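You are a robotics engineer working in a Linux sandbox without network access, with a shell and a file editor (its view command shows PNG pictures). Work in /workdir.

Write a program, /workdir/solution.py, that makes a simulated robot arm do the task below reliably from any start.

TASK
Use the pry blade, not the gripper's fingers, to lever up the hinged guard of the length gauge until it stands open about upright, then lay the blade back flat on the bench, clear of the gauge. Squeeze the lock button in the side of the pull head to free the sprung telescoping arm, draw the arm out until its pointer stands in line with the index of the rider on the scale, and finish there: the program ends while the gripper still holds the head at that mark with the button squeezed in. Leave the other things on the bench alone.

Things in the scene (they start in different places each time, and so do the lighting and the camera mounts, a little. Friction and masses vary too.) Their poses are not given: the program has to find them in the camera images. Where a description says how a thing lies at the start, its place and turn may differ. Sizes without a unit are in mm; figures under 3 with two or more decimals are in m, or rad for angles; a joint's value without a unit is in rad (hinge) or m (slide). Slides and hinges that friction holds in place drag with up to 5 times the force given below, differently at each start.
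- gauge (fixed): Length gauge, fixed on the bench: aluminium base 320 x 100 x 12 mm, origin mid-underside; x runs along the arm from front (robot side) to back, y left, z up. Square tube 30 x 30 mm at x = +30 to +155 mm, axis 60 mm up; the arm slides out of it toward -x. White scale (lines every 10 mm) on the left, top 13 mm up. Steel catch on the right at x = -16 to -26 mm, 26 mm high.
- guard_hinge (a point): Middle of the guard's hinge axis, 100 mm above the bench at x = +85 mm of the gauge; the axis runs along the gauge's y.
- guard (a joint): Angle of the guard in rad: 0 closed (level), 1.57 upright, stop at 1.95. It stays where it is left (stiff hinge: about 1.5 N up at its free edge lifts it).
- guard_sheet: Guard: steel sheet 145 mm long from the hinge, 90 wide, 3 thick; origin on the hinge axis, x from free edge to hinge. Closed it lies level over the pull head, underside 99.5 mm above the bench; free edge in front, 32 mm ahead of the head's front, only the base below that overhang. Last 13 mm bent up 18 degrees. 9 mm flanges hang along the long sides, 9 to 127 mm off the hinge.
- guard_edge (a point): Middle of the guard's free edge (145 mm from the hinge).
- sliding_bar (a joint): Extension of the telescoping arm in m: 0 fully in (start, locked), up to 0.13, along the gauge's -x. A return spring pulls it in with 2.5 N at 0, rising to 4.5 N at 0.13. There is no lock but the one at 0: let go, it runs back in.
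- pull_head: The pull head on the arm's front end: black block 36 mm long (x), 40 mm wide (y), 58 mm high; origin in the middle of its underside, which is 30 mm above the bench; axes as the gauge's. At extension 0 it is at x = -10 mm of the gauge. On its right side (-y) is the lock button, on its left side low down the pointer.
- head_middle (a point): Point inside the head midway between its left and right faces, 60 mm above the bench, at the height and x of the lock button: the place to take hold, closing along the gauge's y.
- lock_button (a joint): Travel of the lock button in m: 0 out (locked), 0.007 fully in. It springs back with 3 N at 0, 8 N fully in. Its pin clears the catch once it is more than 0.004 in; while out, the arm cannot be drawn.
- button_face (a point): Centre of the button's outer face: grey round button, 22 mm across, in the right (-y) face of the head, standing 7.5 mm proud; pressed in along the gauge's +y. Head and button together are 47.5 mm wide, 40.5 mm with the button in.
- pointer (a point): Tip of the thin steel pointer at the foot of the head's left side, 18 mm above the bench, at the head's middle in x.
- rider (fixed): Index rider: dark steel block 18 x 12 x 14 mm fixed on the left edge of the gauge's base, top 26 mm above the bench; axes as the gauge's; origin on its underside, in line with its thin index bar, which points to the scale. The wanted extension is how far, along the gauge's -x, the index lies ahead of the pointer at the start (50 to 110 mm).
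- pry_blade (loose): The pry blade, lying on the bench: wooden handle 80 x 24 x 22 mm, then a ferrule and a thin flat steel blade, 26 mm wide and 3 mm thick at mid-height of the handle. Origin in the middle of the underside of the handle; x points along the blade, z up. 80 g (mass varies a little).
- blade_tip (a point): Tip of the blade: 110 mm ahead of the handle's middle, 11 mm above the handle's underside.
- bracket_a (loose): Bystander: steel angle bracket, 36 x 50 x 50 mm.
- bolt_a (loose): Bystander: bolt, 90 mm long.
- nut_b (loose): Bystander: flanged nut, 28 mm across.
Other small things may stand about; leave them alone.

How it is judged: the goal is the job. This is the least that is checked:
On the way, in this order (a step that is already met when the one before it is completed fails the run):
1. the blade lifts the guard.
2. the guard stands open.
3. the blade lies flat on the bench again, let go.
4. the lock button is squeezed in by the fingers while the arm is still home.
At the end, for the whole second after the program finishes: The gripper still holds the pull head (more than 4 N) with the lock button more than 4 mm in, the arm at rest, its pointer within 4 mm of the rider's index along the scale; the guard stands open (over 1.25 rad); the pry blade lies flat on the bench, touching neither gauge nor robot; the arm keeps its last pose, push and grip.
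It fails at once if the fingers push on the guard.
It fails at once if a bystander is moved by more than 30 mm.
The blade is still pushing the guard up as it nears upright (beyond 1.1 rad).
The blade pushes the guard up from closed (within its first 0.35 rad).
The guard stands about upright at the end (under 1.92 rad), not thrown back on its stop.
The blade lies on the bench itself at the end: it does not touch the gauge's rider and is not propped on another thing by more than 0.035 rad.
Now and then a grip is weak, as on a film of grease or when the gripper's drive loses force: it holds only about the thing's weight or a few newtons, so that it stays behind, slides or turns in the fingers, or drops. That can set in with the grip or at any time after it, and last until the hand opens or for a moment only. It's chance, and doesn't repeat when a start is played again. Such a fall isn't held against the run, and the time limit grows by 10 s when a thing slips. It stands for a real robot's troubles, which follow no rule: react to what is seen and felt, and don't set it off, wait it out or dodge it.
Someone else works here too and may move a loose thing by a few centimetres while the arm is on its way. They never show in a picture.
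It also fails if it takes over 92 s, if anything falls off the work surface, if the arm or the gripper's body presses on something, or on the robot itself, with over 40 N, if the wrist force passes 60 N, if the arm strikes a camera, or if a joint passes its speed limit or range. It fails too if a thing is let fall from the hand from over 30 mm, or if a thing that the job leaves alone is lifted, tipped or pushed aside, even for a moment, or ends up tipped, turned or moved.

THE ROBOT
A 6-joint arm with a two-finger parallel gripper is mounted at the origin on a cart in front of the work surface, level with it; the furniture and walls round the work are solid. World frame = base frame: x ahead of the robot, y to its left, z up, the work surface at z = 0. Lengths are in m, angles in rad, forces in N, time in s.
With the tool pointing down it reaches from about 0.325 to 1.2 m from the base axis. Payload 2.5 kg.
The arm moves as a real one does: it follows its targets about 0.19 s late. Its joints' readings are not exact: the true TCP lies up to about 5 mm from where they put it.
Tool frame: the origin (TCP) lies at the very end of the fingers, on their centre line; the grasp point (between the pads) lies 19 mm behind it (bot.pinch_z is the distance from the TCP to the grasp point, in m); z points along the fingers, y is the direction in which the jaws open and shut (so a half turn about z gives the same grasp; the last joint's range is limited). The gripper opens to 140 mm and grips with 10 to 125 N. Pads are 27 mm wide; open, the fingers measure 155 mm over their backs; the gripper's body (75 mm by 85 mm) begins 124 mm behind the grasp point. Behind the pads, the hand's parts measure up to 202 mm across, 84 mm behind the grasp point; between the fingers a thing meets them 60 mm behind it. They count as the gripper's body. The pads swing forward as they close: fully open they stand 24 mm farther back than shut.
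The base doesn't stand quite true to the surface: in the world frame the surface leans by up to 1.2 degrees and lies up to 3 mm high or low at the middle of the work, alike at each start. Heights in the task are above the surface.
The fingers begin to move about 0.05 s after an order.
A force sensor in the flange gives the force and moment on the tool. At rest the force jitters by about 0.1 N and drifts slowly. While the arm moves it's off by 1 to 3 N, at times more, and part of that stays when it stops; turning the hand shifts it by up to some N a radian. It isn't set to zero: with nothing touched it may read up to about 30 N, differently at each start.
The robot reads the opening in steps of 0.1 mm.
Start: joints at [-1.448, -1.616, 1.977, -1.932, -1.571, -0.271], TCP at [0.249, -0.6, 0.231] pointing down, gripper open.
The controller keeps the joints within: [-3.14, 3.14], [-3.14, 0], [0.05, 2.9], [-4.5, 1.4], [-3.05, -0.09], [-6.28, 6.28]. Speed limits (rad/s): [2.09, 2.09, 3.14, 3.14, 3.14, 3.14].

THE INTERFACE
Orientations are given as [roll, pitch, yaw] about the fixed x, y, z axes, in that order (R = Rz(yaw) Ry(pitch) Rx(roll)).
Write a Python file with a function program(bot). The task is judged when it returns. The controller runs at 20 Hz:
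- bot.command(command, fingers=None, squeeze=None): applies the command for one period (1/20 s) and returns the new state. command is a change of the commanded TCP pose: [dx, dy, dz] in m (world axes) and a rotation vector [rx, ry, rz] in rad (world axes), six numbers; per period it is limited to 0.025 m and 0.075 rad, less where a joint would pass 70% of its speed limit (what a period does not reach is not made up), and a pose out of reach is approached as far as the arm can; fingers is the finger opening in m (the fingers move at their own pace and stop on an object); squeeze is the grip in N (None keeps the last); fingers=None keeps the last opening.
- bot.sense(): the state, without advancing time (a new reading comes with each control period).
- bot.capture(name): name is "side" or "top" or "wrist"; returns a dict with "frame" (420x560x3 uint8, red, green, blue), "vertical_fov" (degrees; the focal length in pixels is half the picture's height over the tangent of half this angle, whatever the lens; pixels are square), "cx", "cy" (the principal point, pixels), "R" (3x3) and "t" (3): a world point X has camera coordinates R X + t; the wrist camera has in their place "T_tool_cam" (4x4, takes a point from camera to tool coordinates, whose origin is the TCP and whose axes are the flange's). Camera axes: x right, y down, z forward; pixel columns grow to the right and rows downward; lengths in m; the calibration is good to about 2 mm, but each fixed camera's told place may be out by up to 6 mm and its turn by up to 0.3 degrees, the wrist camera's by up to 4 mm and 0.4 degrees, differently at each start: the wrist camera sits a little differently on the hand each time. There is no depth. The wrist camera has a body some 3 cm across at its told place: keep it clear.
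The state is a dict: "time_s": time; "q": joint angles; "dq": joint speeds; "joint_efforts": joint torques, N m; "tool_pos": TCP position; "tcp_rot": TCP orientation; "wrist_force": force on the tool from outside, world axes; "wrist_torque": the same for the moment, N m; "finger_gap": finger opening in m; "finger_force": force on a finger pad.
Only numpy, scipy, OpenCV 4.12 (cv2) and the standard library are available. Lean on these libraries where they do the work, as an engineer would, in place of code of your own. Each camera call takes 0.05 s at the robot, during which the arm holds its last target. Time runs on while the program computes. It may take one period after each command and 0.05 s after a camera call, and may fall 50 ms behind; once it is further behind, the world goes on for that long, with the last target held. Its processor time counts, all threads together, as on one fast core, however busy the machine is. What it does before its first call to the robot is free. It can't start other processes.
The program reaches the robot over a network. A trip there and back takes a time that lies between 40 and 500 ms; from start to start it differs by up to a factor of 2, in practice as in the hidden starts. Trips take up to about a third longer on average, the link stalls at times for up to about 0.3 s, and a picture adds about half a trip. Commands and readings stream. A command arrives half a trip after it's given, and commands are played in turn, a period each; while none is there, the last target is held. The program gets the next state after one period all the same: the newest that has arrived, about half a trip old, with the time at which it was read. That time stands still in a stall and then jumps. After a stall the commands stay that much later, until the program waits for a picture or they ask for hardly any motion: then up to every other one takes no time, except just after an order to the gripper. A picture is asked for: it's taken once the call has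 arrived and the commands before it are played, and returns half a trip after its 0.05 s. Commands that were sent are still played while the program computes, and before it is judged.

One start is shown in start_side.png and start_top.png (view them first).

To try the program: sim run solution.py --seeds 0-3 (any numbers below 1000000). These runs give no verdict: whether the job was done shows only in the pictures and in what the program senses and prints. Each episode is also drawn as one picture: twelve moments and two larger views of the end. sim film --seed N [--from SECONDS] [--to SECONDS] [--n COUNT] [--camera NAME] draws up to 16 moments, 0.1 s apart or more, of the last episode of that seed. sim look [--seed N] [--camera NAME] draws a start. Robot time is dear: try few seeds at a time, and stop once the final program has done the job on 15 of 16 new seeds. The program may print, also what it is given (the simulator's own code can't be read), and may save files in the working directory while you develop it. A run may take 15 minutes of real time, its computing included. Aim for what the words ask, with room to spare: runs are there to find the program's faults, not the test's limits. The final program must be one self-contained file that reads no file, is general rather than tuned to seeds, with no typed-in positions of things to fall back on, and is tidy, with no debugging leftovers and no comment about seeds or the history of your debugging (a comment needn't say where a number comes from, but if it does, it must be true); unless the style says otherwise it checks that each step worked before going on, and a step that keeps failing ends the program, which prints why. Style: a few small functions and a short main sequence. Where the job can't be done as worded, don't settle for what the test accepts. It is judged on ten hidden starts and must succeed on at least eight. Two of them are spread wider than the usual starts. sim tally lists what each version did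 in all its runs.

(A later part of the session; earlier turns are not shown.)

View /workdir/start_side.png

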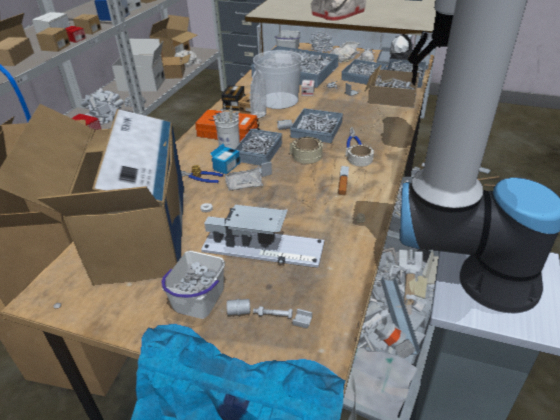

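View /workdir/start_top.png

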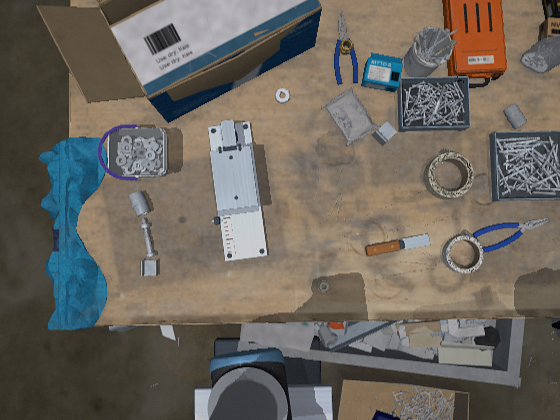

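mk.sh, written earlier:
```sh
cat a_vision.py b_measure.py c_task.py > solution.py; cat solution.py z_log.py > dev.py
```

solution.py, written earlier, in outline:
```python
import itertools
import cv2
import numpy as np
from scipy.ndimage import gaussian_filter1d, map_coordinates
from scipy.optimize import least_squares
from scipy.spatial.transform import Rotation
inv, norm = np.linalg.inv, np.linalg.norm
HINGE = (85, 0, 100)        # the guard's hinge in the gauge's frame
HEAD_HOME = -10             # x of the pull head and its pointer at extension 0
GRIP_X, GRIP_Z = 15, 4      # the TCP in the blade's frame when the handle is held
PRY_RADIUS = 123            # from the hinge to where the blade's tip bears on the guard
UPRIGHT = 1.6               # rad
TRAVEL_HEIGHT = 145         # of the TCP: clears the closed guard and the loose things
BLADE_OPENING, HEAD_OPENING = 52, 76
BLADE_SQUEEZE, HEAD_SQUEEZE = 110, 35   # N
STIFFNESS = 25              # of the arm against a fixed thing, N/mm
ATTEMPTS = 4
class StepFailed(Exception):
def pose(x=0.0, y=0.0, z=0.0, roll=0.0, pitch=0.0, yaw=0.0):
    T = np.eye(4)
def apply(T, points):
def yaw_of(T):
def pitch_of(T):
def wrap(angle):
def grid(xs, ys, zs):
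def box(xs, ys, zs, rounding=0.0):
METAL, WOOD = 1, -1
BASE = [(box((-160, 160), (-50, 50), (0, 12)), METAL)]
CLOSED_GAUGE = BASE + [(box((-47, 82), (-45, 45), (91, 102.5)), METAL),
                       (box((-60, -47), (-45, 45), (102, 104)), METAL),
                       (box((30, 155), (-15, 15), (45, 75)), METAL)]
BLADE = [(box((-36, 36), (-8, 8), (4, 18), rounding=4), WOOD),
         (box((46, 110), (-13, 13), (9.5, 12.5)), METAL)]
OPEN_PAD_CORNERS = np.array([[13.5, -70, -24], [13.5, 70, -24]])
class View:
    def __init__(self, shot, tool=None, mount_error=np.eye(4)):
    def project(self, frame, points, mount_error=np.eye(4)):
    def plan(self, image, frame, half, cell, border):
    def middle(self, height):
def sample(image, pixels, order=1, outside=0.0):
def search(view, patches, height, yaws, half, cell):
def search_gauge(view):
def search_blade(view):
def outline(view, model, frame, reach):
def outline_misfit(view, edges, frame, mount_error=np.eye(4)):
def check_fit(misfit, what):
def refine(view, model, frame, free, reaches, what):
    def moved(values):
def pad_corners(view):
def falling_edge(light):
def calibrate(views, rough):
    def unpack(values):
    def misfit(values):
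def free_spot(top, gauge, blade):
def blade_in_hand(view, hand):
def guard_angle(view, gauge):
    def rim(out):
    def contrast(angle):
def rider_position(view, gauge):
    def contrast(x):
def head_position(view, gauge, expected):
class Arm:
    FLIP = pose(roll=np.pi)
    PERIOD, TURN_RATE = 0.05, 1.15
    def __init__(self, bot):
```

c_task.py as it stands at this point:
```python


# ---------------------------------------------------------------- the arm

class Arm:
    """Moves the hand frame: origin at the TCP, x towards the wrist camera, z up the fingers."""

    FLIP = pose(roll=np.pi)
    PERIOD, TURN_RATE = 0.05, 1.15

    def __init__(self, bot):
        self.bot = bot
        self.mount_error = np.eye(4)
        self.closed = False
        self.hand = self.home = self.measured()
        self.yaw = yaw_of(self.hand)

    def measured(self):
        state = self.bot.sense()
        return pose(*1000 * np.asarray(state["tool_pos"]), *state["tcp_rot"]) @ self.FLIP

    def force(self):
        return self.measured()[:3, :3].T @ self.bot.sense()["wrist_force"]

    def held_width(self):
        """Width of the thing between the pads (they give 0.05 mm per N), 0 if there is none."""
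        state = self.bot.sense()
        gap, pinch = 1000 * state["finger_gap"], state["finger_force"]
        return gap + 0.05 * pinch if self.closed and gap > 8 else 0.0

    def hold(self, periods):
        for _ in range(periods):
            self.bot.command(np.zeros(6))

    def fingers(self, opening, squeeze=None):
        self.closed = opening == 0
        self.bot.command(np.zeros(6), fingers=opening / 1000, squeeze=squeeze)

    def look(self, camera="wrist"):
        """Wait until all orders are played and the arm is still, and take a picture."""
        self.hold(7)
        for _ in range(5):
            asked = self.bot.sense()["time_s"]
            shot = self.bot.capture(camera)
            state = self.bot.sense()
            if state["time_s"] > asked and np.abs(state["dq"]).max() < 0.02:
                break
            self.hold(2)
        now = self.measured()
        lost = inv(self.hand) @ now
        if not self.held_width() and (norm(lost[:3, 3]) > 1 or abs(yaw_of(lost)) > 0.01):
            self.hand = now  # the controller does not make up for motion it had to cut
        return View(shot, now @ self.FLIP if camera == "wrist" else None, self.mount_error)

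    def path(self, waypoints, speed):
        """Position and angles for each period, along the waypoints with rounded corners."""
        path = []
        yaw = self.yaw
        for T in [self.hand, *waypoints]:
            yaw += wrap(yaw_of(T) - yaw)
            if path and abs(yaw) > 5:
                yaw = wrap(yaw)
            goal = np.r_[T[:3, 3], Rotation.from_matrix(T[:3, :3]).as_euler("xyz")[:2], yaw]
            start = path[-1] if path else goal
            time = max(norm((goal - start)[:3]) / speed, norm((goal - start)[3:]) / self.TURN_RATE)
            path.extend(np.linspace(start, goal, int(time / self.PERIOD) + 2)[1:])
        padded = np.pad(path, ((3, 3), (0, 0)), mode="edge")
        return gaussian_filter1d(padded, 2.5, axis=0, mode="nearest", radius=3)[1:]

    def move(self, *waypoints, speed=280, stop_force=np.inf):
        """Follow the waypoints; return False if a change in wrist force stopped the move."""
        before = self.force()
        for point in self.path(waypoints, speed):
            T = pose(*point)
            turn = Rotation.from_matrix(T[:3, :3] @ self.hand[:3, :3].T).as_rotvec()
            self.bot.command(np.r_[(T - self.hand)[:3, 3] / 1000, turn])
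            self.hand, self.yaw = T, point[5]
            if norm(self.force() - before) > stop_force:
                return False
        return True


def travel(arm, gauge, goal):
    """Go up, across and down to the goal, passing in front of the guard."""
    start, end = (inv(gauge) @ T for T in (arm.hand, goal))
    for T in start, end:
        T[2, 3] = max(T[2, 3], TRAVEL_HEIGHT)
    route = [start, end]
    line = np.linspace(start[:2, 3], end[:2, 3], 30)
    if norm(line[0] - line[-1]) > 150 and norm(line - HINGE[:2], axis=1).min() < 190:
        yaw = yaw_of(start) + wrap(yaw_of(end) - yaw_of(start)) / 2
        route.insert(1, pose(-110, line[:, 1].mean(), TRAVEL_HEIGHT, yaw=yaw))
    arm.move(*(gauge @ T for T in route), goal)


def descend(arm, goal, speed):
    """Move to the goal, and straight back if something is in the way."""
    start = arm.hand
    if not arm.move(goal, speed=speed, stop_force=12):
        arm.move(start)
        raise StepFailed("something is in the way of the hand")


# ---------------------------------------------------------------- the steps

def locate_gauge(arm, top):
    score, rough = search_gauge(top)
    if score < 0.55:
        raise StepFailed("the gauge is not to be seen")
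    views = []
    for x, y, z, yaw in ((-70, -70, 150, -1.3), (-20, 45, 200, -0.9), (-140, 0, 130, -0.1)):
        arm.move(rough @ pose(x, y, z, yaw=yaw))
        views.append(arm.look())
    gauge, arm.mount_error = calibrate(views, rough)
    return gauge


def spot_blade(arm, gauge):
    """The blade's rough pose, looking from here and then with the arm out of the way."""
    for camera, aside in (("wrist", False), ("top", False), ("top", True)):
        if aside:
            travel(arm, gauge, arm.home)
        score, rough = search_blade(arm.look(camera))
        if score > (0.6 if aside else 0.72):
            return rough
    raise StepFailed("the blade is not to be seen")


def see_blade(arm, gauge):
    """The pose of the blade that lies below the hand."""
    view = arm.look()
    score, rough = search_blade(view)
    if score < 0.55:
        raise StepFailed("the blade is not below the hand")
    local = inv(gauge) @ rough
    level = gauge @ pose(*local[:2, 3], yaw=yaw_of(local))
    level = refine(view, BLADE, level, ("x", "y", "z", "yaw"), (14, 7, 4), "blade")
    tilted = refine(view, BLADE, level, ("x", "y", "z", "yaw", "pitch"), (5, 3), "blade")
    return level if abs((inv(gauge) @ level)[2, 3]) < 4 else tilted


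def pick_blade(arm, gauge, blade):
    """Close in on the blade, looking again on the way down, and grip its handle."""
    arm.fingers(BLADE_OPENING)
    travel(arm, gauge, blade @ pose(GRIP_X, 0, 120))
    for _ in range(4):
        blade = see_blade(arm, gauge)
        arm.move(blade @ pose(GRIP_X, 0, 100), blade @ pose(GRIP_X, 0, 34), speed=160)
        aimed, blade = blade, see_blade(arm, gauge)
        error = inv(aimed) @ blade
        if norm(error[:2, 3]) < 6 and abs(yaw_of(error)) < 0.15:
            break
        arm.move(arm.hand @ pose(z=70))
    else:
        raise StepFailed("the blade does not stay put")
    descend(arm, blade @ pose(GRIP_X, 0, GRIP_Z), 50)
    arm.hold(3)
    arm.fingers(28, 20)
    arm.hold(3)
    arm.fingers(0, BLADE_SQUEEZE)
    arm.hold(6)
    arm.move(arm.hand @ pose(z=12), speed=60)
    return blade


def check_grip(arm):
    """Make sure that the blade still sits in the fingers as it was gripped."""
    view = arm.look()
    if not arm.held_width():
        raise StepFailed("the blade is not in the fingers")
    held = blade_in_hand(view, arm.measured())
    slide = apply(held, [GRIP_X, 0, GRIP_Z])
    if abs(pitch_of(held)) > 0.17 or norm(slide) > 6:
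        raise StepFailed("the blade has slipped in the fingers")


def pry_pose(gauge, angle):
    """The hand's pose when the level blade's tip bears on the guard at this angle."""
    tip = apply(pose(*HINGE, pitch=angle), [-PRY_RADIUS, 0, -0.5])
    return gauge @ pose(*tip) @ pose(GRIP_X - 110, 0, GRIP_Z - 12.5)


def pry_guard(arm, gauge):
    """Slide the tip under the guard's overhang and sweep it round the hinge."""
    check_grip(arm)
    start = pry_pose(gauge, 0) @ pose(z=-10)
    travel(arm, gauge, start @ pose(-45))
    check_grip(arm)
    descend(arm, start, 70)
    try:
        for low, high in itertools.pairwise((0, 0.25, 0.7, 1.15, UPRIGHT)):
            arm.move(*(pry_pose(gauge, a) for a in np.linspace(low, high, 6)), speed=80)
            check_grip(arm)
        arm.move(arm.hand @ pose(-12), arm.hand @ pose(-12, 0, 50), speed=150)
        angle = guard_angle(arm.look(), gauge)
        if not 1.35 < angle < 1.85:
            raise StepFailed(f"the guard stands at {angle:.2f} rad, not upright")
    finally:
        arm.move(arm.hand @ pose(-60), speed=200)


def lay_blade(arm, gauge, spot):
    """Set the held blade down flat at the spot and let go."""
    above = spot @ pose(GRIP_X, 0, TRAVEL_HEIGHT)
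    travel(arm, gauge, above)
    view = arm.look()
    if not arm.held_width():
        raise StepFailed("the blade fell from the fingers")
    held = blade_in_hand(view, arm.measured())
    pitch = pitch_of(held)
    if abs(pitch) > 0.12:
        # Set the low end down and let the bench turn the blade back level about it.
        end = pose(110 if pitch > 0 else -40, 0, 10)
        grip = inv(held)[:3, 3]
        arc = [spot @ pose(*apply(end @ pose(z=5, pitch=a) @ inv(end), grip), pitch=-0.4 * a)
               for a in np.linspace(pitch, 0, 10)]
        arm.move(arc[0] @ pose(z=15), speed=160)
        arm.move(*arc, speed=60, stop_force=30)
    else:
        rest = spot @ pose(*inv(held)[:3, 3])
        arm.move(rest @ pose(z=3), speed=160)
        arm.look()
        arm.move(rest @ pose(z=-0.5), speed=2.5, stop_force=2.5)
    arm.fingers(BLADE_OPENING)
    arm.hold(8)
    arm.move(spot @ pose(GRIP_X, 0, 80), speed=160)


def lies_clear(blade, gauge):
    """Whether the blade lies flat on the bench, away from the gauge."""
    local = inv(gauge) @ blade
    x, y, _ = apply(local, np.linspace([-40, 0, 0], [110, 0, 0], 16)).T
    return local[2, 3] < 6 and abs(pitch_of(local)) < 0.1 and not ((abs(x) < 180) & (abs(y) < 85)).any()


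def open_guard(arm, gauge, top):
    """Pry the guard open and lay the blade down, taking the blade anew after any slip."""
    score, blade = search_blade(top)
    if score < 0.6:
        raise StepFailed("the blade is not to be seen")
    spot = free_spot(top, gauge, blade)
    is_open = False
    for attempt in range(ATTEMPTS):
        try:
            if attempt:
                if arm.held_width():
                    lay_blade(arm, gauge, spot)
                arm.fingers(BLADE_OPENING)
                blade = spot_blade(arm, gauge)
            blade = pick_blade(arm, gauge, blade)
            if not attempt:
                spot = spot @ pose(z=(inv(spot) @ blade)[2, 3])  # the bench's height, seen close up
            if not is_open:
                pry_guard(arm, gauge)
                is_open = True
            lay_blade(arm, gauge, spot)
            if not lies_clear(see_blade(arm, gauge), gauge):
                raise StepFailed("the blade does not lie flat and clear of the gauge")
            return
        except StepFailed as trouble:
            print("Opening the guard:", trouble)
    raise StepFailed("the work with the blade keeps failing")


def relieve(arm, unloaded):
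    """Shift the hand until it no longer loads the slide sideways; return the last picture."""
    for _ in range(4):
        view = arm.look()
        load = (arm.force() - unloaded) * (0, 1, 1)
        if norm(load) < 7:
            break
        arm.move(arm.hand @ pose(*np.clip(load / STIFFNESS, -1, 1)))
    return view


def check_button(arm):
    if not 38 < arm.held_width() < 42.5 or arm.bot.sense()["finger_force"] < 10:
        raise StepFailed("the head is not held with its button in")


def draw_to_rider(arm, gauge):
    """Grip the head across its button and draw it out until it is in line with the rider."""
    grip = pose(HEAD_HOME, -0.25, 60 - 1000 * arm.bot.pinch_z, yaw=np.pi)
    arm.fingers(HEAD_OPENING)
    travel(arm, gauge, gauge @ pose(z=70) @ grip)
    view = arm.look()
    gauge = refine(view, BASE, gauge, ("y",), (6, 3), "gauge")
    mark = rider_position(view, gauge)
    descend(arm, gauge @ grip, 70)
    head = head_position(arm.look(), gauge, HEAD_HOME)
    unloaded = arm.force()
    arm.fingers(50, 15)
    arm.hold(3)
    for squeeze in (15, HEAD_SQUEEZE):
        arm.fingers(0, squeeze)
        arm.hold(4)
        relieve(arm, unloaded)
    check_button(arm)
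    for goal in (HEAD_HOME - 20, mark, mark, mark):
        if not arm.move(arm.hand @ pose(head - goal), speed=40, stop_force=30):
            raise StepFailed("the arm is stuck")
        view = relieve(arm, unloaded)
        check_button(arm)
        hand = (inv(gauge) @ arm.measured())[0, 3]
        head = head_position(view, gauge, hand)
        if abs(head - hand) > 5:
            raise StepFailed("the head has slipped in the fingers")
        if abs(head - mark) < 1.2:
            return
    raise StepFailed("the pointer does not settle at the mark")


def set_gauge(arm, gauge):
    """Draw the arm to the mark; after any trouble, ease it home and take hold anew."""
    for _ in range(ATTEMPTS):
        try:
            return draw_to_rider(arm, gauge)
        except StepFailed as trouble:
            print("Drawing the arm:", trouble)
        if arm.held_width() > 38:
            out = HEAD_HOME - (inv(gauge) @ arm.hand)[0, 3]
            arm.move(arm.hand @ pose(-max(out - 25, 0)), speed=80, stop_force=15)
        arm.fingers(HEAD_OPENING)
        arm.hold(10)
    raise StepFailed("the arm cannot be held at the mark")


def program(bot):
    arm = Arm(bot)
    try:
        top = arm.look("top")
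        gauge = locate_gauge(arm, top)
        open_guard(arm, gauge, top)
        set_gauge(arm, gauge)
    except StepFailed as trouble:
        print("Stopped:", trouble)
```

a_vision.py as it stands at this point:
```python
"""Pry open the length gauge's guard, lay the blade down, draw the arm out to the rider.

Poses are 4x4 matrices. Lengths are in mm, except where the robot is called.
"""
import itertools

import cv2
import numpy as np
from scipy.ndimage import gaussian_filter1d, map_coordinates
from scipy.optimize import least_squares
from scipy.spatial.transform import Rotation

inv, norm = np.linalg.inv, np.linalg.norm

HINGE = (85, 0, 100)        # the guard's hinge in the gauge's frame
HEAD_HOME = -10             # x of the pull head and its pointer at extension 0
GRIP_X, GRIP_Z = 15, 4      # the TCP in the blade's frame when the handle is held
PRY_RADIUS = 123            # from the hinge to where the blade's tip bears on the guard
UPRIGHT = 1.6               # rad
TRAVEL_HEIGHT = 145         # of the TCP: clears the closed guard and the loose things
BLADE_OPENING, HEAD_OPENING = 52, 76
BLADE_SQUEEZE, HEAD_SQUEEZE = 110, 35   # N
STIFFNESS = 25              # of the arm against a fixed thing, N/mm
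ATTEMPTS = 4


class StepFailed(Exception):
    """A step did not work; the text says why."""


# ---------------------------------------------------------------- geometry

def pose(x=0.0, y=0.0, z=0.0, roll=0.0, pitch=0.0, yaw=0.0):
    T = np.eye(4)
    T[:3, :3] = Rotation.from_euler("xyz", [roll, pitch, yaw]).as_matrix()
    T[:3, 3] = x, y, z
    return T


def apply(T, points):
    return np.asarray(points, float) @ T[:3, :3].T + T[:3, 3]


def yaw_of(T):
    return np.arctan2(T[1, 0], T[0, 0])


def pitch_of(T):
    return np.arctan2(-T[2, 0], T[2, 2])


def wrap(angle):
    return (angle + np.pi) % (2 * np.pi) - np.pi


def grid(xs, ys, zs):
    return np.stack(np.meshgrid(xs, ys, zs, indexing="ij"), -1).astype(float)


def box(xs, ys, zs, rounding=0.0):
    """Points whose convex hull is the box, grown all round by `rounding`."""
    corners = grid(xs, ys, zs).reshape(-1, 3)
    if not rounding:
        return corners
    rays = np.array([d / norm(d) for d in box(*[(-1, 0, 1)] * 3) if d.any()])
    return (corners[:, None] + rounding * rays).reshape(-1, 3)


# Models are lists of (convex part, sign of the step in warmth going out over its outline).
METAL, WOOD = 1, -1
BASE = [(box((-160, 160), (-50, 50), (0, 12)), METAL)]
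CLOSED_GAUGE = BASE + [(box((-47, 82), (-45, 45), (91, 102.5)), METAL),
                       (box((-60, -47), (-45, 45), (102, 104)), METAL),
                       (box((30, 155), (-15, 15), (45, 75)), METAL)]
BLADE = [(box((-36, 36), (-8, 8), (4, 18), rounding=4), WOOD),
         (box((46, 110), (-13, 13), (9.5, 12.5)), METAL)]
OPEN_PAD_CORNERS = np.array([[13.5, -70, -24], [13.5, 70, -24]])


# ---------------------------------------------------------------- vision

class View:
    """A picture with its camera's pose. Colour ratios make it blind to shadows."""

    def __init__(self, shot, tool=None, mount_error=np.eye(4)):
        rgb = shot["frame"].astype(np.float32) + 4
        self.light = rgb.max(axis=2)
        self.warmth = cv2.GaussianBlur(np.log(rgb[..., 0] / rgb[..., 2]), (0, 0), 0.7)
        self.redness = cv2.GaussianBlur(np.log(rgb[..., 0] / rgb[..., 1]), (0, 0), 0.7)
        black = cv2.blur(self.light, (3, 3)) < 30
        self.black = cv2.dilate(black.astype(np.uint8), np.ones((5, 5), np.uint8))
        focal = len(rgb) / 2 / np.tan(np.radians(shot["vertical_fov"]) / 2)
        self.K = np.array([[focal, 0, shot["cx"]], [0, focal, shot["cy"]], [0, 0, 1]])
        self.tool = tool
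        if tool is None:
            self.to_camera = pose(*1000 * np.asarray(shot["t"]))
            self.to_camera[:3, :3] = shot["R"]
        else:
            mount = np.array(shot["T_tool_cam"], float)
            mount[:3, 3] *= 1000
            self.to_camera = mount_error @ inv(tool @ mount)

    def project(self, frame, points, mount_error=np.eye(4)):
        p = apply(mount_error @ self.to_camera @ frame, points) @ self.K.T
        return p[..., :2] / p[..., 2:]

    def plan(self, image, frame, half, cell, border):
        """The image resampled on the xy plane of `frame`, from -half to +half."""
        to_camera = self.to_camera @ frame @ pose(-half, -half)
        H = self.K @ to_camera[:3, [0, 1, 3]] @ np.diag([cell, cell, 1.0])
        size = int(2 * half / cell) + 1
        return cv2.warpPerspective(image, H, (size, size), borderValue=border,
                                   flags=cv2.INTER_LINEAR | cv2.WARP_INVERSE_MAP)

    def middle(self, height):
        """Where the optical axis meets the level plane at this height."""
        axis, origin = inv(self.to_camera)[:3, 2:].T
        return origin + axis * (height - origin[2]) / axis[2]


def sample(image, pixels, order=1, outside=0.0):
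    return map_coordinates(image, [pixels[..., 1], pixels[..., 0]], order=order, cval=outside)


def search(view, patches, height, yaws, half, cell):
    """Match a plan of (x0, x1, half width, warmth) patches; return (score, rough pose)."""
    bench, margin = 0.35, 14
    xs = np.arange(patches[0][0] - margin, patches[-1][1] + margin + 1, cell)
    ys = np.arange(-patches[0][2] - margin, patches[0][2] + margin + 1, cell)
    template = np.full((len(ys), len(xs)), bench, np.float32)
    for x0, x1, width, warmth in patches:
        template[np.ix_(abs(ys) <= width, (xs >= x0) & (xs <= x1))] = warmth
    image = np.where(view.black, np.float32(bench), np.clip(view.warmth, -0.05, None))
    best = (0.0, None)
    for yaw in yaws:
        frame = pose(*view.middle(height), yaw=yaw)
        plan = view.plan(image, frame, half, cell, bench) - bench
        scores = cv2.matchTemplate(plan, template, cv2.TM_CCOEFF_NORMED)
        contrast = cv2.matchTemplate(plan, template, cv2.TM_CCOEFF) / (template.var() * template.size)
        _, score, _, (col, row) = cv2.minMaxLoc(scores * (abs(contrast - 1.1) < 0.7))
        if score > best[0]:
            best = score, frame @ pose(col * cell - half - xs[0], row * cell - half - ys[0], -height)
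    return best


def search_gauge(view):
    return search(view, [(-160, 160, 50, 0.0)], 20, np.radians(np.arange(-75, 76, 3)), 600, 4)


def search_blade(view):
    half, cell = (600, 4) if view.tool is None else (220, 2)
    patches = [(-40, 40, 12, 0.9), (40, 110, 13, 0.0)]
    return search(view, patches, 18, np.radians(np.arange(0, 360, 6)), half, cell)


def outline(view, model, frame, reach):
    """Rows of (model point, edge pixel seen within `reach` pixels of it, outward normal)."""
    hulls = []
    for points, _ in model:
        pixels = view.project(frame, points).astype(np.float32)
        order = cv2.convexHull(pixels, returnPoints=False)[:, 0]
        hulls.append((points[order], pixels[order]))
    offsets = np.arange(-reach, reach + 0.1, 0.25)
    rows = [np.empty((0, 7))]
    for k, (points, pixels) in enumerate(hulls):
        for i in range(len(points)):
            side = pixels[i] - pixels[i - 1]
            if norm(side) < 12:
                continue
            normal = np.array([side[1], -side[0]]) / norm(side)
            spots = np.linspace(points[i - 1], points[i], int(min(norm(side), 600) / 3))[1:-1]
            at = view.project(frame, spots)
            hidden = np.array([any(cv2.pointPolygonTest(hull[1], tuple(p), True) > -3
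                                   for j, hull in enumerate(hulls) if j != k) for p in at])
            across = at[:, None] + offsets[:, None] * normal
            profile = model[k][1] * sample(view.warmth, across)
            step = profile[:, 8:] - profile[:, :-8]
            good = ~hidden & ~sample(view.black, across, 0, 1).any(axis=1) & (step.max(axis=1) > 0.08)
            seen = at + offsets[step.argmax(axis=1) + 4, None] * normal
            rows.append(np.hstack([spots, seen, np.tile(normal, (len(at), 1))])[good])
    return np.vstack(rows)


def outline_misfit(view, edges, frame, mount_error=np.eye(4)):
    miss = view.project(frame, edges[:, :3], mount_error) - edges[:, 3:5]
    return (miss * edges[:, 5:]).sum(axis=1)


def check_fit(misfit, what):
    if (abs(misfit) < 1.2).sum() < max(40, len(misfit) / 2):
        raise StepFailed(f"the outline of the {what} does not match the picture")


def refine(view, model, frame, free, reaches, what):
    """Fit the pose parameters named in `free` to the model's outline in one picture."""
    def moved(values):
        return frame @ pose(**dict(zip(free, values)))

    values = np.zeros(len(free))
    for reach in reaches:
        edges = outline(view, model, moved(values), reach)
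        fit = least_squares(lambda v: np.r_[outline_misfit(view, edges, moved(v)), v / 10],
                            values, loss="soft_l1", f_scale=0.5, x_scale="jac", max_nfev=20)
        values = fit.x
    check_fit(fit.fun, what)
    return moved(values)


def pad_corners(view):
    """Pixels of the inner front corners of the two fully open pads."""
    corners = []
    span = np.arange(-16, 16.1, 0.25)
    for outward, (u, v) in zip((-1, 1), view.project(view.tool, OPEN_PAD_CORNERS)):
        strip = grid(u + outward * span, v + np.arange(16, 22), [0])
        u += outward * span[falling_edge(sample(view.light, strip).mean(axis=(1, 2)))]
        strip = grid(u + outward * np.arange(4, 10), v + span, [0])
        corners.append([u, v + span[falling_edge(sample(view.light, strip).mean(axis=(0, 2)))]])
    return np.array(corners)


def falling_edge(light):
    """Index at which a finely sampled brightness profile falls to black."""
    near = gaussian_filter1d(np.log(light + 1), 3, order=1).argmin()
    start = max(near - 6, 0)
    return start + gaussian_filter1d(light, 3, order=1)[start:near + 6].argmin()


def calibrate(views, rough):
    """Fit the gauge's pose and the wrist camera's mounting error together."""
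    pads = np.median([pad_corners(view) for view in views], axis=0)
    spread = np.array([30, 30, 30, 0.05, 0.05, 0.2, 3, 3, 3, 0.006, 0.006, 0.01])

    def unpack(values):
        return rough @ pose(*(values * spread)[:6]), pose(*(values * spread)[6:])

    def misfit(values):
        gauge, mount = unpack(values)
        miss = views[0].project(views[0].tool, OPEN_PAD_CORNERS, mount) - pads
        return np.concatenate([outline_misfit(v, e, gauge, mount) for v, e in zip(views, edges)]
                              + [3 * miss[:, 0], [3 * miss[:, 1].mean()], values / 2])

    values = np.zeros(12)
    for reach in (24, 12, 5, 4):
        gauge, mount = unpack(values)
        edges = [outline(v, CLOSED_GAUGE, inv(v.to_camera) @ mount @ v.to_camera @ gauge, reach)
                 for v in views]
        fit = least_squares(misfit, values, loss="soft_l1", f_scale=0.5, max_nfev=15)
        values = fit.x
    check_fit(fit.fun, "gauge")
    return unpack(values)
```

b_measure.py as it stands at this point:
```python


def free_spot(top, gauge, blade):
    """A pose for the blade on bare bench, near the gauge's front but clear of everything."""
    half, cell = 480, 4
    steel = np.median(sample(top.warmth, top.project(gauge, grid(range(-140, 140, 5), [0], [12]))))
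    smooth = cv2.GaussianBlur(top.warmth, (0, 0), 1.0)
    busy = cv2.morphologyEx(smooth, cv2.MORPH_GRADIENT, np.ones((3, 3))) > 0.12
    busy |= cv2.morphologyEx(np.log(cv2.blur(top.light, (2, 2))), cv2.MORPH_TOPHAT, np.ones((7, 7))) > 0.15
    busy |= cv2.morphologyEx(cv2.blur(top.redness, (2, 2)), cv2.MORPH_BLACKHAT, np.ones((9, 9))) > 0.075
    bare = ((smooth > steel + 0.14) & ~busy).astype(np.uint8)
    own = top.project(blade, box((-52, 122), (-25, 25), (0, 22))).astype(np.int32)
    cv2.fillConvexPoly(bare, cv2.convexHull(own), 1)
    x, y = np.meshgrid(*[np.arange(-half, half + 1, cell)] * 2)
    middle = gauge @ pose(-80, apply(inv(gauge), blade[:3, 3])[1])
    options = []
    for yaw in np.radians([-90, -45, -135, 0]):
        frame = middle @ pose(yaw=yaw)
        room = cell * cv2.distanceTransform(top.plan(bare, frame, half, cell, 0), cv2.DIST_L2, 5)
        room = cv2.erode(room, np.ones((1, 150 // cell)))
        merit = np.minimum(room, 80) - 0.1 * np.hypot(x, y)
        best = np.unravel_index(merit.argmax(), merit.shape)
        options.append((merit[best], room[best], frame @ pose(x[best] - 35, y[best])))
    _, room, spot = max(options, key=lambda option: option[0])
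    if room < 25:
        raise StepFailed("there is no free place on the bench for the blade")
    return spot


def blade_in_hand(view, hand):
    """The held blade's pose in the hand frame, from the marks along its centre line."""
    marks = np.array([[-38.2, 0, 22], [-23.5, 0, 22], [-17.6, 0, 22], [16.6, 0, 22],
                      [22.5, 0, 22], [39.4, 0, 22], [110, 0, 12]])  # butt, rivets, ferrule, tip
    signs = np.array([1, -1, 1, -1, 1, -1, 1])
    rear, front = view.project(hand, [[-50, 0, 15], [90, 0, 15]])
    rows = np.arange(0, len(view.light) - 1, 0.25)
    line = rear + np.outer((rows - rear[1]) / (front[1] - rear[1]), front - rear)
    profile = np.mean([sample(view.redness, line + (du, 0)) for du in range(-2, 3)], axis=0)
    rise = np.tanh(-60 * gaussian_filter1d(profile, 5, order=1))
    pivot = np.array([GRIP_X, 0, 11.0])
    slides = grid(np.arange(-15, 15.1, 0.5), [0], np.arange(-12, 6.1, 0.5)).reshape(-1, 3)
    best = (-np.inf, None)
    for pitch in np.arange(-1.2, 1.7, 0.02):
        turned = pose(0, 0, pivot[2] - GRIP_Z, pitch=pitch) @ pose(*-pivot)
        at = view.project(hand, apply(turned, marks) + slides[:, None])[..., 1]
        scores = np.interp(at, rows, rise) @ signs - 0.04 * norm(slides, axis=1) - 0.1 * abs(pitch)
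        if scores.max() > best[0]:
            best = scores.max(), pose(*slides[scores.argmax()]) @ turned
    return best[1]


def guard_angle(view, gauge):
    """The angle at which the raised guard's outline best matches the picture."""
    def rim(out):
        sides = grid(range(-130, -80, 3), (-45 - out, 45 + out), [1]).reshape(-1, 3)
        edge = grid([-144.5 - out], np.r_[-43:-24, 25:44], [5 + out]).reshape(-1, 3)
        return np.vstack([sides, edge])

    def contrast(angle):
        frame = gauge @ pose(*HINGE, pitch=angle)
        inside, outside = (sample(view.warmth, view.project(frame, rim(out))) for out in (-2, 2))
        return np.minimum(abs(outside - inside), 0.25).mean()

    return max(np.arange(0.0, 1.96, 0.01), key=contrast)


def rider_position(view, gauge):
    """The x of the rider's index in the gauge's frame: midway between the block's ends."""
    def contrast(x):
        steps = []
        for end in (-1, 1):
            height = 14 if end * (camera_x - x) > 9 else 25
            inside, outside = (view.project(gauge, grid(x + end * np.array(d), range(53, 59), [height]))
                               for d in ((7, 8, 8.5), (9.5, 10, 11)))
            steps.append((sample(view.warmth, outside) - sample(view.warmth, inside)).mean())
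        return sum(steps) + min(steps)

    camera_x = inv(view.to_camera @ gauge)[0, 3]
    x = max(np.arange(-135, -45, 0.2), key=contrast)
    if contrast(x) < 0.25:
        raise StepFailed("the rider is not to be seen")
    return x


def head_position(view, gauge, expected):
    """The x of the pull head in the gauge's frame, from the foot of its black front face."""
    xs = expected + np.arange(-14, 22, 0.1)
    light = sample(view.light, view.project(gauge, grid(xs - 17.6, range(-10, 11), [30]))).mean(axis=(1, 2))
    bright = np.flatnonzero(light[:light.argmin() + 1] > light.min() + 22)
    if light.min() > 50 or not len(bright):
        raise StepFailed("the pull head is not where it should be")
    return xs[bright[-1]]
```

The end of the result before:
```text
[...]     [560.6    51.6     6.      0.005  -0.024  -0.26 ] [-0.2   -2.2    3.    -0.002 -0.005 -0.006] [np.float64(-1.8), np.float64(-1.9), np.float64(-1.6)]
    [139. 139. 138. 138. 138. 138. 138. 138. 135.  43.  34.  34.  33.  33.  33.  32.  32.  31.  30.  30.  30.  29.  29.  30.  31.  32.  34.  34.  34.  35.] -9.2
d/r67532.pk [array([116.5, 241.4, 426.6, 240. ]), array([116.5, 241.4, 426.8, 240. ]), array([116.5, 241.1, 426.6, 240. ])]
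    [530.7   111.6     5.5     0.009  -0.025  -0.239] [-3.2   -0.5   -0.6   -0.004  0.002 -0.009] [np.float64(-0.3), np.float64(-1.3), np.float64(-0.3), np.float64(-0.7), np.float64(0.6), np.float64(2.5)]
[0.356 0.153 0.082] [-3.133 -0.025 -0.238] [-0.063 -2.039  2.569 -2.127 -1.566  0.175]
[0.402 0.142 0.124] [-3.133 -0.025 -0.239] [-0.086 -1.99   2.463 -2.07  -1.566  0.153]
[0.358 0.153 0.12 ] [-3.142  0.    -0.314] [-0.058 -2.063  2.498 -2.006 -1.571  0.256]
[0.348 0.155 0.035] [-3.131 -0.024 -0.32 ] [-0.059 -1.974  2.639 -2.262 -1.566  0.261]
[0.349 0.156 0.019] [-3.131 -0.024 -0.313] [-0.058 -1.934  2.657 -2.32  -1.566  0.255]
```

```bash
cd /workdir; cat > t4.py <<'E'
from solution import *
import pickle,glob
np.set_printoptions(precision=3,suppress=True,linewidth=190)
def p6(T): return np.r_[T[:3,3].round(1),Rotation.from_matrix(T[:3,:3]).as_euler('xyz')]
tp=lambda s:pose(*s['tool_pos']*1000,*s['tcp_rot'])
def pr(v,F,X,M,k):
    P=apply(M@v.to_camera@F,X);n=P[:,:2]/P[:,2:]
    return n*(1+k[0]*(n**2).sum(1,keepdims=True)+k[1])*v.K[0,0]+v.K[:2,2]
for f in sorted(glob.glob('d/r*.pk')):
    S,C=pickle.load(open(f,'rb'));n,i,a,r=C[0]
    vs=[View(c,tp(s)) for c,s in S[i-2:i+1]];G0,M0=r
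    pads=np.median([pad_corners(v) for v in vs],0)
    print(f,[np.abs(s['dq']).max().round(3) for c,s in S[i-2:i+1]])
    for ks in ((1e-9,1e-9),(0.1,1e-9),(0.1,0.01)):
        sp=np.array([30,30,30,.05,.05,.2,3,3,3,.006,.006,.01,*ks]);x=np.r_[np.zeros(6),p6(M0),0,0]/sp
        for it in range(2):
            y=x*sp;G=G0@pose(*y[:6]);M=pose(*y[6:12])
            E=[outline(v,CLOSED_GAUGE,inv(v.to_camera)@M@v.to_camera@G,5) for v in vs]
            def res(x):
                y=x*sp;G=G0@pose(*y[:6]);M=pose(*y[6:12]);m=pr(vs[0],vs[0].tool,OPEN_PAD_CORNERS,M,y[12:])-pads
                return np.concatenate([((pr(v,G,e[:,:3],M,y[12:])-e[:,3:5])*e[:,5:]).sum(1) for v,e in zip(vs,E)]+[3*m[:,0],[3*m[:,1].mean()],x/2])
            R=least_squares(res,x,loss='soft_l1',f_scale=.5);x=R.x
        y=x*sp;print('  ',p6(G0@pose(*y[:6])),y[6:],round(R.cost,1),R.fun[-17:-14]/3)
E
python3 t4.py
```

```text
d/r14422.pk [np.float64(0.017), np.float64(0.003), np.float64(0.007)]
   [589.3   -64.6     8.4     0.003  -0.03    0.257] [-3.886  2.29   0.132 -0.003  0.009 -0.015  0.     0.   ] 65.1 [-0.034 -4.392  4.509]
   [589.5   -64.7     8.8     0.002  -0.03    0.257] [-3.775  2.185 -0.255 -0.004  0.009 -0.016 -0.014  0.   ] 67.8 [-0.033 -4.323  4.429]
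   [589.4   -64.8     9.4     0.003  -0.029   0.256] [-3.961  2.27  -1.765 -0.003  0.01  -0.016 -0.007 -0.008] 66.3 [-0.028 -4.392  4.413]
d/r1977.pk [np.float64(0.005), np.float64(0.005), np.float64(0.013)]
   [626.5    95.3     7.9     0.011  -0.026  -0.334] [-0.167  1.717 -0.571 -0.003 -0.003 -0.01   0.     0.   ] 31.3 [ 0.082 -0.052  0.347]
   [626.5    95.2     8.2     0.01   -0.027  -0.335] [-0.117  1.667 -0.78  -0.003 -0.004 -0.01  -0.008  0.   ] 31.8 [ 0.064 -0.066  0.324]
   [626.6    95.2     8.4     0.011  -0.026  -0.335] [-0.24   1.784 -1.419 -0.003 -0.003 -0.01  -0.002 -0.004] 34.4 [ 0.048 -0.092  0.403]
d/r35139.pk [np.float64(0.009), np.float64(0.004), np.float64(0.01)]
   [562.3   -64.6     5.5     0.009  -0.026  -0.343] [-4.575  0.884  0.273 -0.004  0.001 -0.01   0.     0.   ] 35.7 [0.65  0.047 0.389]
   [562.3   -64.6     5.5     0.01   -0.026  -0.343] [-4.575  0.921  0.288 -0.004  0.001 -0.01   0.001  0.   ] 36.1 [0.643 0.046 0.414]
   [562.4   -64.5     5.8     0.011  -0.025  -0.342] [-4.882  1.108 -1.018 -0.003  0.002 -0.01   0.009 -0.007] 36.3 [0.442 0.032 0.526]
d/r40326.pk [np.float64(0.004), np.float64(0.004), np.float64(0.012)]
   [560.5   -15.      5.4    -0.005  -0.028   0.248] [-1.656  2.566  1.222 -0.002  0.003 -0.004  0.     0.   ] 35.3 [-0.016 -0.277  1.133]
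   [560.5   -15.      5.6    -0.005  -0.028   0.248] [-1.632  2.603  0.949 -0.002  0.003 -0.004 -0.01   0.   ] 34.5 [-0.005 -0.222  1.175]
   [560.6   -15.      5.7    -0.005  -0.028   0.247] [-1.69   2.621  0.698 -0.002  0.003 -0.005 -0.005 -0.002] 35.6 [-0.008 -0.237  1.219]
d/r42598.pk [np.float64(0.002), np.float64(0.006), np.float64(0.007)]
   [610.6    60.      7.2     0.002  -0.028  -0.047] [-3.462  0.337 -0.234 -0.003  0.003 -0.003  0.     0.   ] 33.1 [0.13  0.051 0.075]
   [610.6    60.      7.2     0.002  -0.028  -0.048] [-3.454  0.306 -0.305 -0.003  0.003 -0.003 -0.003  0.   ] 33.3 [0.119 0.049 0.069]
   [610.7    60.      7.4     0.002  -0.028  -0.048] [-3.609  0.296 -0.796 -0.003  0.004 -0.003  0.001 -0.003] 35.1 [0.132 0.079 0.04 ]
d/r44953.pk [np.float64(0.003), np.float64(0.006), np.float64(0.01)]
   [638.2    91.7     8.7     0.006  -0.028  -0.069] [-1.386 -3.369  1.882 -0.002  0.003 -0.006  0.     0.   ] 32.6 [0.258 0.025 0.936]
   [638.3    91.6     8.8     0.006  -0.028  -0.069] [-1.39  -3.384  1.829 -0.002  0.003 -0.006 -0.002  0.   ] 31.9 [0.248 0.024 0.923]
   [638.3    91.7     9.2     0.006  -0.028  -0.069] [-1.552 -3.265  0.77  -0.001  0.004 -0.006 -0.001 -0.005] 32.9 [ 0.107 -0.025  0.965]
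d/r62142.pk [np.float64(0.004), np.float64(0.006), np.float64(0.01)]
   [571.7    -8.9     6.2    -0.001  -0.028   0.06 ] [-1.5   -0.536 -1.182 -0.005 -0.002 -0.009  0.     0.   ] 35.7 [ 0.137 -0.025  0.957]
   [571.7    -9.      6.3    -0.001  -0.029   0.06 ] [-1.509 -0.525 -1.278 -0.005 -0.002 -0.01  -0.004  0.   ] 37.6 [ 0.119 -0.034  0.972]
   [571.7    -8.9     6.7    -0.001  -0.029   0.061] [-1.572 -0.496 -2.019 -0.004 -0.002 -0.009  0.    -0.004] 36.8 [ 0.108 -0.042  0.888]
d/r65913.pk [np.float64(0.005), np.float64(0.009), np.float64(0.009)]
   [560.7    51.6     5.7     0.005  -0.024  -0.26 ] [-0.157 -2.247  2.684 -0.002 -0.005 -0.006  0.     0.   ] 38.0 [ 0.606  1.645 -0.012]
   [560.6    51.6     5.5     0.006  -0.023  -0.26 ] [-0.158 -2.257  2.758 -0.002 -0.005 -0.006  0.005  0.   ] 37.7 [ 0.618  1.717 -0.011]
   [560.7    51.7     5.7     0.006  -0.024  -0.26 ] [-0.347 -2.211  2.452 -0.002 -0.004 -0.006  0.008 -0.002] 36.5 [ 0.519  1.599 -0.014]
d/r67532.pk [np.float64(0.003), np.float64(0.006), np.float64(0.011)]
   [530.8   111.6     5.5     0.009  -0.025  -0.239] [-3.232 -0.512 -0.614 -0.004  0.002 -0.009  0.     0.   ] 23.0 [0.054 0.046 0.006]
   [530.8   111.6     5.5     0.009  -0.025  -0.239] [-3.238 -0.519 -0.605 -0.004  0.002 -0.009  0.     0.   ] 23.0 [0.049 0.043 0.003]
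   [530.8   111.6     5.6     0.009  -0.025  -0.239] [-3.267 -0.479 -0.941 -0.004  0.002 -0.009  0.003 -0.002] 26.9 [ 0.058  0.059 -0.006]
```

```bash
cd /workdir; python3 - <<'E'
def sub(s,a,b,new):
    i=s.index(a);j=s.index(b,i);return s[:i]+new+s[j:]
def rep(s,a,b):
    assert a in s,a
    return s.replace(a,b)
s=open('c_task.py').read()
s=sub(s,'    def look(','    def path(','''    def glance(self, camera="wrist"):
        """A picture taken as soon as all orders are played."""
        shot = self.bot.capture(camera)
        return View(shot, self.measured() @ self.FLIP if camera == "wrist" else None, self.mount_error)

    def look(self):
        """A wrist picture taken once the arm has reported its arrival."""
        self.hold(5)
        for _ in range(30):
            lag = inv(self.hand) @ self.measured()
            if norm(lag[:3, 3]) + 100 * abs(yaw_of(lag)) < (1.5 if self.closed else 0.6):
                break
            self.hold(1)
        else:
            self.hand = self.measured()  # the controller does not make up for motion it had to cut
        return self.glance()

''')
s=rep(s,"((-70, -70, 150, -1.3), (-20, 45, 200, -0.9), (-140, 0, 130, -0.1))","((-80, -50, 150, -1.3), (-30, 45, 200, -0.6), (-130, -20, 130, 0.4))")
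s=rep(s,"            travel(arm, gauge, arm.home)\n        score, rough = search_blade(arm.look(camera))",'            travel(arm, gauge, arm.home)\n        score, rough = search_blade(arm.look() if camera == "wrist" else arm.glance(camera))')
s=rep(s,'arm.look("top")','arm.glance("top")')
s=sub(s,'def check_grip','def lay_blade','''def held_blade(arm):
    """The blade's pose in the hand frame."""
    view = arm.glance()
    if not arm.held_width():
        raise StepFailed("the blade is not in the fingers")
    return blade_in_hand(view, view.tool @ arm.FLIP)


def check_grip(arm):
    """Make sure that the blade is held firmly and still sits as it was gripped."""
    held = held_blade(arm)
    if abs(pitch_of(held)) > 0.17 or norm(apply(held, [GRIP_X, 0, GRIP_Z])) > 5:
        raise StepFailed("the blade has slipped in the fingers")
    if arm.bot.sense()["finger_force"] < BLADE_SQUEEZE / 3:
        raise StepFailed("the grip on the blade is weak")


def pry_pose(angle):
    """The hand in the gauge's frame when the level blade's leading corner bears on the guard."""
    contact = apply(pose(*HINGE, pitch=angle), [-PRY_RADIUS, -12, -0.5])
    return pose(*contact, yaw=PRY_YAW) @ pose(GRIP_X - 110, 13, GRIP_Z - 12.5)


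def pry_guard(arm, gauge):
    """Slide the tip under the guard's overhang and sweep it round the hinge."""
    start = pose(z=-14) @ pry_pose(0)
    away = gauge @ pose(-50, -35)
    check_grip(arm)
    travel(arm, gauge, away @ start)
    check_grip(arm)
    approach(arm, gauge @ start, 90)
    try:
        for low, high in itertools.pairwise((0, 0.25, 0.7, 1.15, UPRIGHT)):
            if low:
                check_grip(arm)
            arm.move(*(gauge @ pry_pose(a) for a in np.linspace(low, high, 6)), speed=70)
    except StepFailed:
        arm.move(away @ inv(gauge) @ arm.hand, speed=150)
        raise
    arm.hold(6)
    end = pry_pose(UPRIGHT)
    arm.move(gauge @ pose(-30) @ end, gauge @ pose(-30, 45, 60) @ end, speed=150)
    angle = guard_angle(arm.look(), gauge)
    arm.move(away @ end)
    if not 1.35 < angle < 1.85:
        raise StepFailed(f"the guard stands at {angle:.2f} rad, not upright")


''')
s=sub(s,'    above = spot @','    pitch = pitch_of','''    travel(arm, gauge, spot @ pose(GRIP_X, 0, TRAVEL_HEIGHT))
    held = held_blade(arm)
''')
s=s.replace("descend(","approach(")
s=sub(s,'def open_guard','def relieve','''def free_hand(arm, gauge, picked_at, spot):
    """After trouble: put a barely lifted blade straight back, or lay a carried one down."""
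    if arm.held_width():
        if norm(apply(inv(picked_at), arm.hand[:3, 3]) - (GRIP_X, 0, GRIP_Z)) < 20:
            sunk = GRIP_Z - inv(held_blade(arm))[2, 3]
            arm.move(picked_at @ pose(GRIP_X, 0, GRIP_Z + 2 + min(abs(sunk), 10)), speed=30)
        else:
            lay_blade(arm, gauge, spot)
    arm.fingers(BLADE_OPENING)
    arm.hold(4)


def open_guard(arm, gauge, top):
    """Pry the guard open and lay the blade down, taking the blade anew after any slip."""
    score, blade = search_blade(top)
    if score < 0.6:
        raise StepFailed("the blade is not to be seen")
    spot = free_spot(top, gauge, blade)
    is_open = False
    for attempt in range(ATTEMPTS):
        try:
            if attempt:
                free_hand(arm, gauge, blade, spot)
                blade = spot_blade(arm, gauge)
            blade = pick_blade(arm, gauge, blade)
            if not attempt:
                spot = spot @ pose(z=(inv(spot) @ blade)[2, 3])  # the bench's height, seen close up
            if not is_open:
                pry_guard(arm, gauge)
                is_open = True
            lay_blade(arm, gauge, spot)
            if not lies_clear(see_blade(arm, gauge), gauge):
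                raise StepFailed("the blade does not lie flat and clear of the gauge")
            return
        except StepFailed as trouble:
            print("Opening the guard:", trouble)
    raise StepFailed("the work with the blade keeps failing")


''')
s=rep(s,"        view = arm.look()\n        load","        arm.hold(2)\n        view = arm.look()\n        load")
open('c_task.py','w').write(s)
s=open('a_vision.py').read()
s=rep(s,"UPRIGHT = ","PRY_YAW = 1.1               # rad: the blade comes in from the right, its handle over the bench\nUPRIGHT = ")
s=rep(s,"ATTEMPTS = 4","ATTEMPTS = 6")
s=rep(s,"            across = at","            hidden &= model[k][1] == METAL  # wood also shows against the other parts\n            across = at")
open('a_vision.py','w').write(s)
s=open('b_measure.py').read()
s=rep(s,"    x, y = np.meshgrid(*[","    beside_guard = top.project(gauge, box((-60, 200), (-120, 120), [0])).astype(np.int32)\n    cv2.fillConvexPoly(bare, cv2.convexHull(beside_guard), 0)\n    x, y = np.meshgrid(*[")
s=rep(s,"[-90, -45, -135, 0]","[135, 90, 45, 180]")
open('b_measure.py','w').write(s)
E
sh mk.sh; sim run dev.py --seeds 6,7,11
```

```text
seed 6: ran (49.27 s, 1.99 s of it while the program computed)
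  peaks (forces smoothed over 0.04 s; joint_speed as a share of its limit): {'wrist_N': 23.72, 'joint_speed': 0.44}
  printed:
    7.6 #3 calibrate [586.7   -64.      6.     -0.003  -0.027   0.263] [-0.8   -0.    -2.5   -0.004  0.    -0.01 ] 
    <0.94>7.8 #3 free_spot [ 581.2   -293.7      5.       0.003    0.027   -2.879] 
    <0.96>10.9 #4 see_blade [ 442.4   -349.7      1.7     -0.019    0.02     2.528] z 0.7
    <0.96>12.7 #5 see_blade [ 442.5   -349.6      1.3     -0.019    0.02     2.528] z 0.3
    15.6 #6 blade_in_hand [-15.   0.  -4.   0.   0.   0.] gap 18.5 pinch 108 F [-9.6 10.4  1.1]
    18.2 #7 blade_in_hand [-15.   0.  -4.   0.   0.   0.] gap 18.5 pinch 108 F [-16.2  13.3   2.7]
    20.9 #8 blade_in_hand [-15.   0.  -4.   0.   0.   0.] gap 18.5 pinch 108 F [-16.6  13.   -1. ]
    22.7 #9 blade_in_hand [-15.   0.  -4.   0.   0.   0.] gap 18.5 pinch 108 F [-17.4  13.1  -1.4]
    24.6 #10 blade_in_hand [-15.   0.  -4.   0.   0.   0.] gap 18.5 pinch 108 F [-17.3  12.    0.4]
    28.0 #11 guard_angle 1.61 
    28.7 #11 pry_guard  
    31.4 #12 blade_in_hand [-15.   0.  -4.   0.   0.   0.] gap 18.5 pinch 108 F [-6.2 14.2  2.5]
    36.1 #13 lay_blade  
    <0.93>36.9 #14 see_blade [ 581.2   -293.6      5.       0.003    0.027   -2.872] z 0.1
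    39.5 #15 rider_position -67.40 
    41.5 #16 head_position -9.50 gap 76.0 pinch 0 F [-5.8 12.8  3.2]
    43.6 #18 relieve  gap 40.1 pinch 15 F [-2.4 13.5 -1.4] load [-3.3  0.3 -4.7]
    44.6 #19 relieve  gap 39.3 pinch 38 F [-4.  16.   2.2] load [-2.6 -2.5 -1.1]
    46.0 #20 relieve  gap 39.3 pinch 38 F [-2.3 15.4  0.7] load [-4.  -1.5 -2.6]
    46.0 #20 head_position -29.83 gap 39.3 pinch 38 F [-2.3 15.4  0.7]
    47.9 #21 relieve  gap 39.3 pinch 38 F [-1.5 15.   2.4] load [-4.7 -1.  -0.9]
    47.9 #21 head_position -67.30 gap 39.3 pinch 38 F [-1.5 15.   2.4]
    key 17021
seed 7: ran (51.41 s, 2.0 s of it while the program computed)
  peaks (forces smoothed over 0.04 s; joint_speed as a share of its limit): {'wrist_N': 13.56, 'joint_speed': 0.47}
  printed:
    8.1 #3 calibrate [530.9   111.4     5.4     0.01   -0.026  -0.241] [-3.8   -0.7   -0.6   -0.005  0.004 -0.011] 
    <0.95>8.3 #3 free_spot [ 523.5   -398.       3.4     -0.025    0.011    2.115] 
    <0.96>11.8 #4 see_blade [ 535.4   -391.2      4.3     -0.028    0.003    1.79 ] z 0.5
    <0.95>13.5 #5 see_blade [ 535.6   -390.9      3.7     -0.028    0.003    1.791] z -0.1
    16.1 #6 blade_in_hand [-15.    0.   -4.5   0.    0.    0. ] gap 18.4 pinch 108 F [ -2.7 -18.3   0.8]
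    19.2 #7 blade_in_hand [-14.5   0.   -3.5   0.    0.    0. ] gap 18.4 pinch 108 F [ -1.1 -15.3  -0. ]
    21.6 #8 blade_in_hand [-14.5   0.   -3.5   0.    0.    0. ] gap 18.4 pinch 108 F [ -1.8 -14.8  -3.1]
    23.4 #9 blade_in_hand [-14.5   0.   -3.5   0.    0.    0. ] gap 18.4 pinch 108 F [ -3.9 -14.9  -3. ]
    25.2 #10 blade_in_hand [-14.5   0.   -3.5   0.    0.    0. ] gap 18.4 pinch 108 F [ -4.1 -14.6   0. ]
    28.6 #11 guard_angle 1.59 
    29.3 #11 pry_guard  
    32.0 #12 blade_in_hand [-15.    0.   -4.5   0.    0.    0. ] gap 18.4 pinch 108 F [ -1.8 -19.2   1. ]
    36.5 #13 lay_blade  
    <0.95>37.3 #14 see_blade [ 523.6   -398.2      3.8     -0.025    0.011    2.116] z 0.3
    41.1 #15 rider_position -93.80 
    43.0 #16 head_position -9.50 gap 76.0 pinch 0 F [  0.3 -21.3   1.9]
    45.2 #18 relieve  gap 40.1 pinch 15 F [  1.7 -17.5   1.3] load [-0.4 -4.  -0.7]
    46.0 #19 relieve  gap 39.3 pinch 37 F [  0.  -15.    5.2] load [ 1.7 -6.1  3.3]
    47.5 #20 relieve  gap 39.3 pinch 37 F [  5.6 -15.7   2.1] load [-3.9 -6.7 -0. ]
    47.5 #20 head_position -29.74 gap 39.3 pinch 37 F [  5.6 -15.7   2.1]
    50.0 #21 relieve  gap 39.3 pinch 37 F [  7.3 -16.5   3.6] load [-5.7 -6.3  1.4]
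    50.0 #21 head_position -93.40 gap 39.3 pinch 37 F [  7.3 -16.5   3.6]
    key 65814
seed 11: ran (54.43 s, 1.95 s of it while the program computed)
  peaks (forces smoothed over 0.04 s; joint_speed as a share of its limit): {'wrist_N': 13.83, 'joint_speed': 0.58}
  printed:
    8.4 #3 calibrate [507.2    73.2     4.5     0.01   -0.027  -0.257] [-1.7    2.1    1.9   -0.002  0.007 -0.004] 
    <0.95>8.6 #3 free_spot [ 470.2   -331.       2.5     -0.01     0.027    2.884] 
    <0.95>12.2 #4 see_blade [ 614.5   -317.7      6.      -0.028   -0.003    1.549] z -0.6
    <0.94>14.1 #5 see_blade [ 614.8   -317.5      5.4     -0.028   -0.003    1.548] z -1.2
    16.8 #6 blade_in_hand [-14.5   0.   -3.5   0.    0.    0. ] gap 18.5 pinch 108 F [-11.   12.8 -10.9]
    19.9 #7 blade_in_hand [-14.5   0.   -3.5   0.    0.    0. ] gap 18.5 pinch 108 F [-10.   10.7 -10.2]
    22.5 #8 blade_in_hand [-14.5   0.   -3.5   0.    0.    0. ] gap 18.5 pinch 108 F [ -9.2  12.4 -14.2]
    24.4 #9 blade_in_hand [-14.5   0.   -3.5   0.    0.    0. ] gap 18.5 pinch 108 F [-12.2  13.  -13.2]
    26.3 #10 blade_in_hand [-14.5   0.   -3.5   0.    0.    0. ] gap 18.5 pinch 108 F [-14.2  12.  -11.6]
    29.9 #11 guard_angle 1.59 
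    30.6 #11 pry_guard  
    33.3 #12 blade_in_hand [-15.    0.   -4.5   0.    0.    0. ] gap 18.5 pinch 108 F [-14.6  12.9 -10.9]
    38.0 #13 lay_blade  
    <0.93>39.0 #14 see_blade [ 470.5   -331.2      2.4     -0.009    0.027    2.887] z -0.1
    42.7 #15 rider_position -75.60 
    44.9 #16 head_position -9.10 gap 76.0 pinch 0 F [-14.8  12.6  -9.7]
    47.2 #18 relieve  gap 40.1 pinch 15 F [-11.4  15.3 -11.3] load [-2.5 -3.5 -1.7]
    48.2 #19 relieve  gap 39.3 pinch 37 F [-13.1  18.5  -8. ] load [-0.2 -6.1  1.7]
    50.8 #21 relieve  gap 39.3 pinch 36 F [-11.3  15.3  -8.8] load [-2.8 -3.5  0.9]
    50.8 #21 head_position -29.89 gap 39.3 pinch 36 F [-11.3  15.3  -8.8]
    53.0 #22 relieve  gap 39.3 pinch 37 F [-9.1 15.  -7.9] load [-5.  -3.8  1.7]
    53.0 #22 head_position -75.31 gap 39.3 pinch 37 F [-9.1 15.  -7.9]
    key 69399
seed 6 drawn, picture: /workdir/pics/film_16_6.png
seed 7 drawn, picture: /workdir/pics/film_16_7.png
seed 11 drawn, picture: /workdir/pics/film_16_11.png
3 run
```

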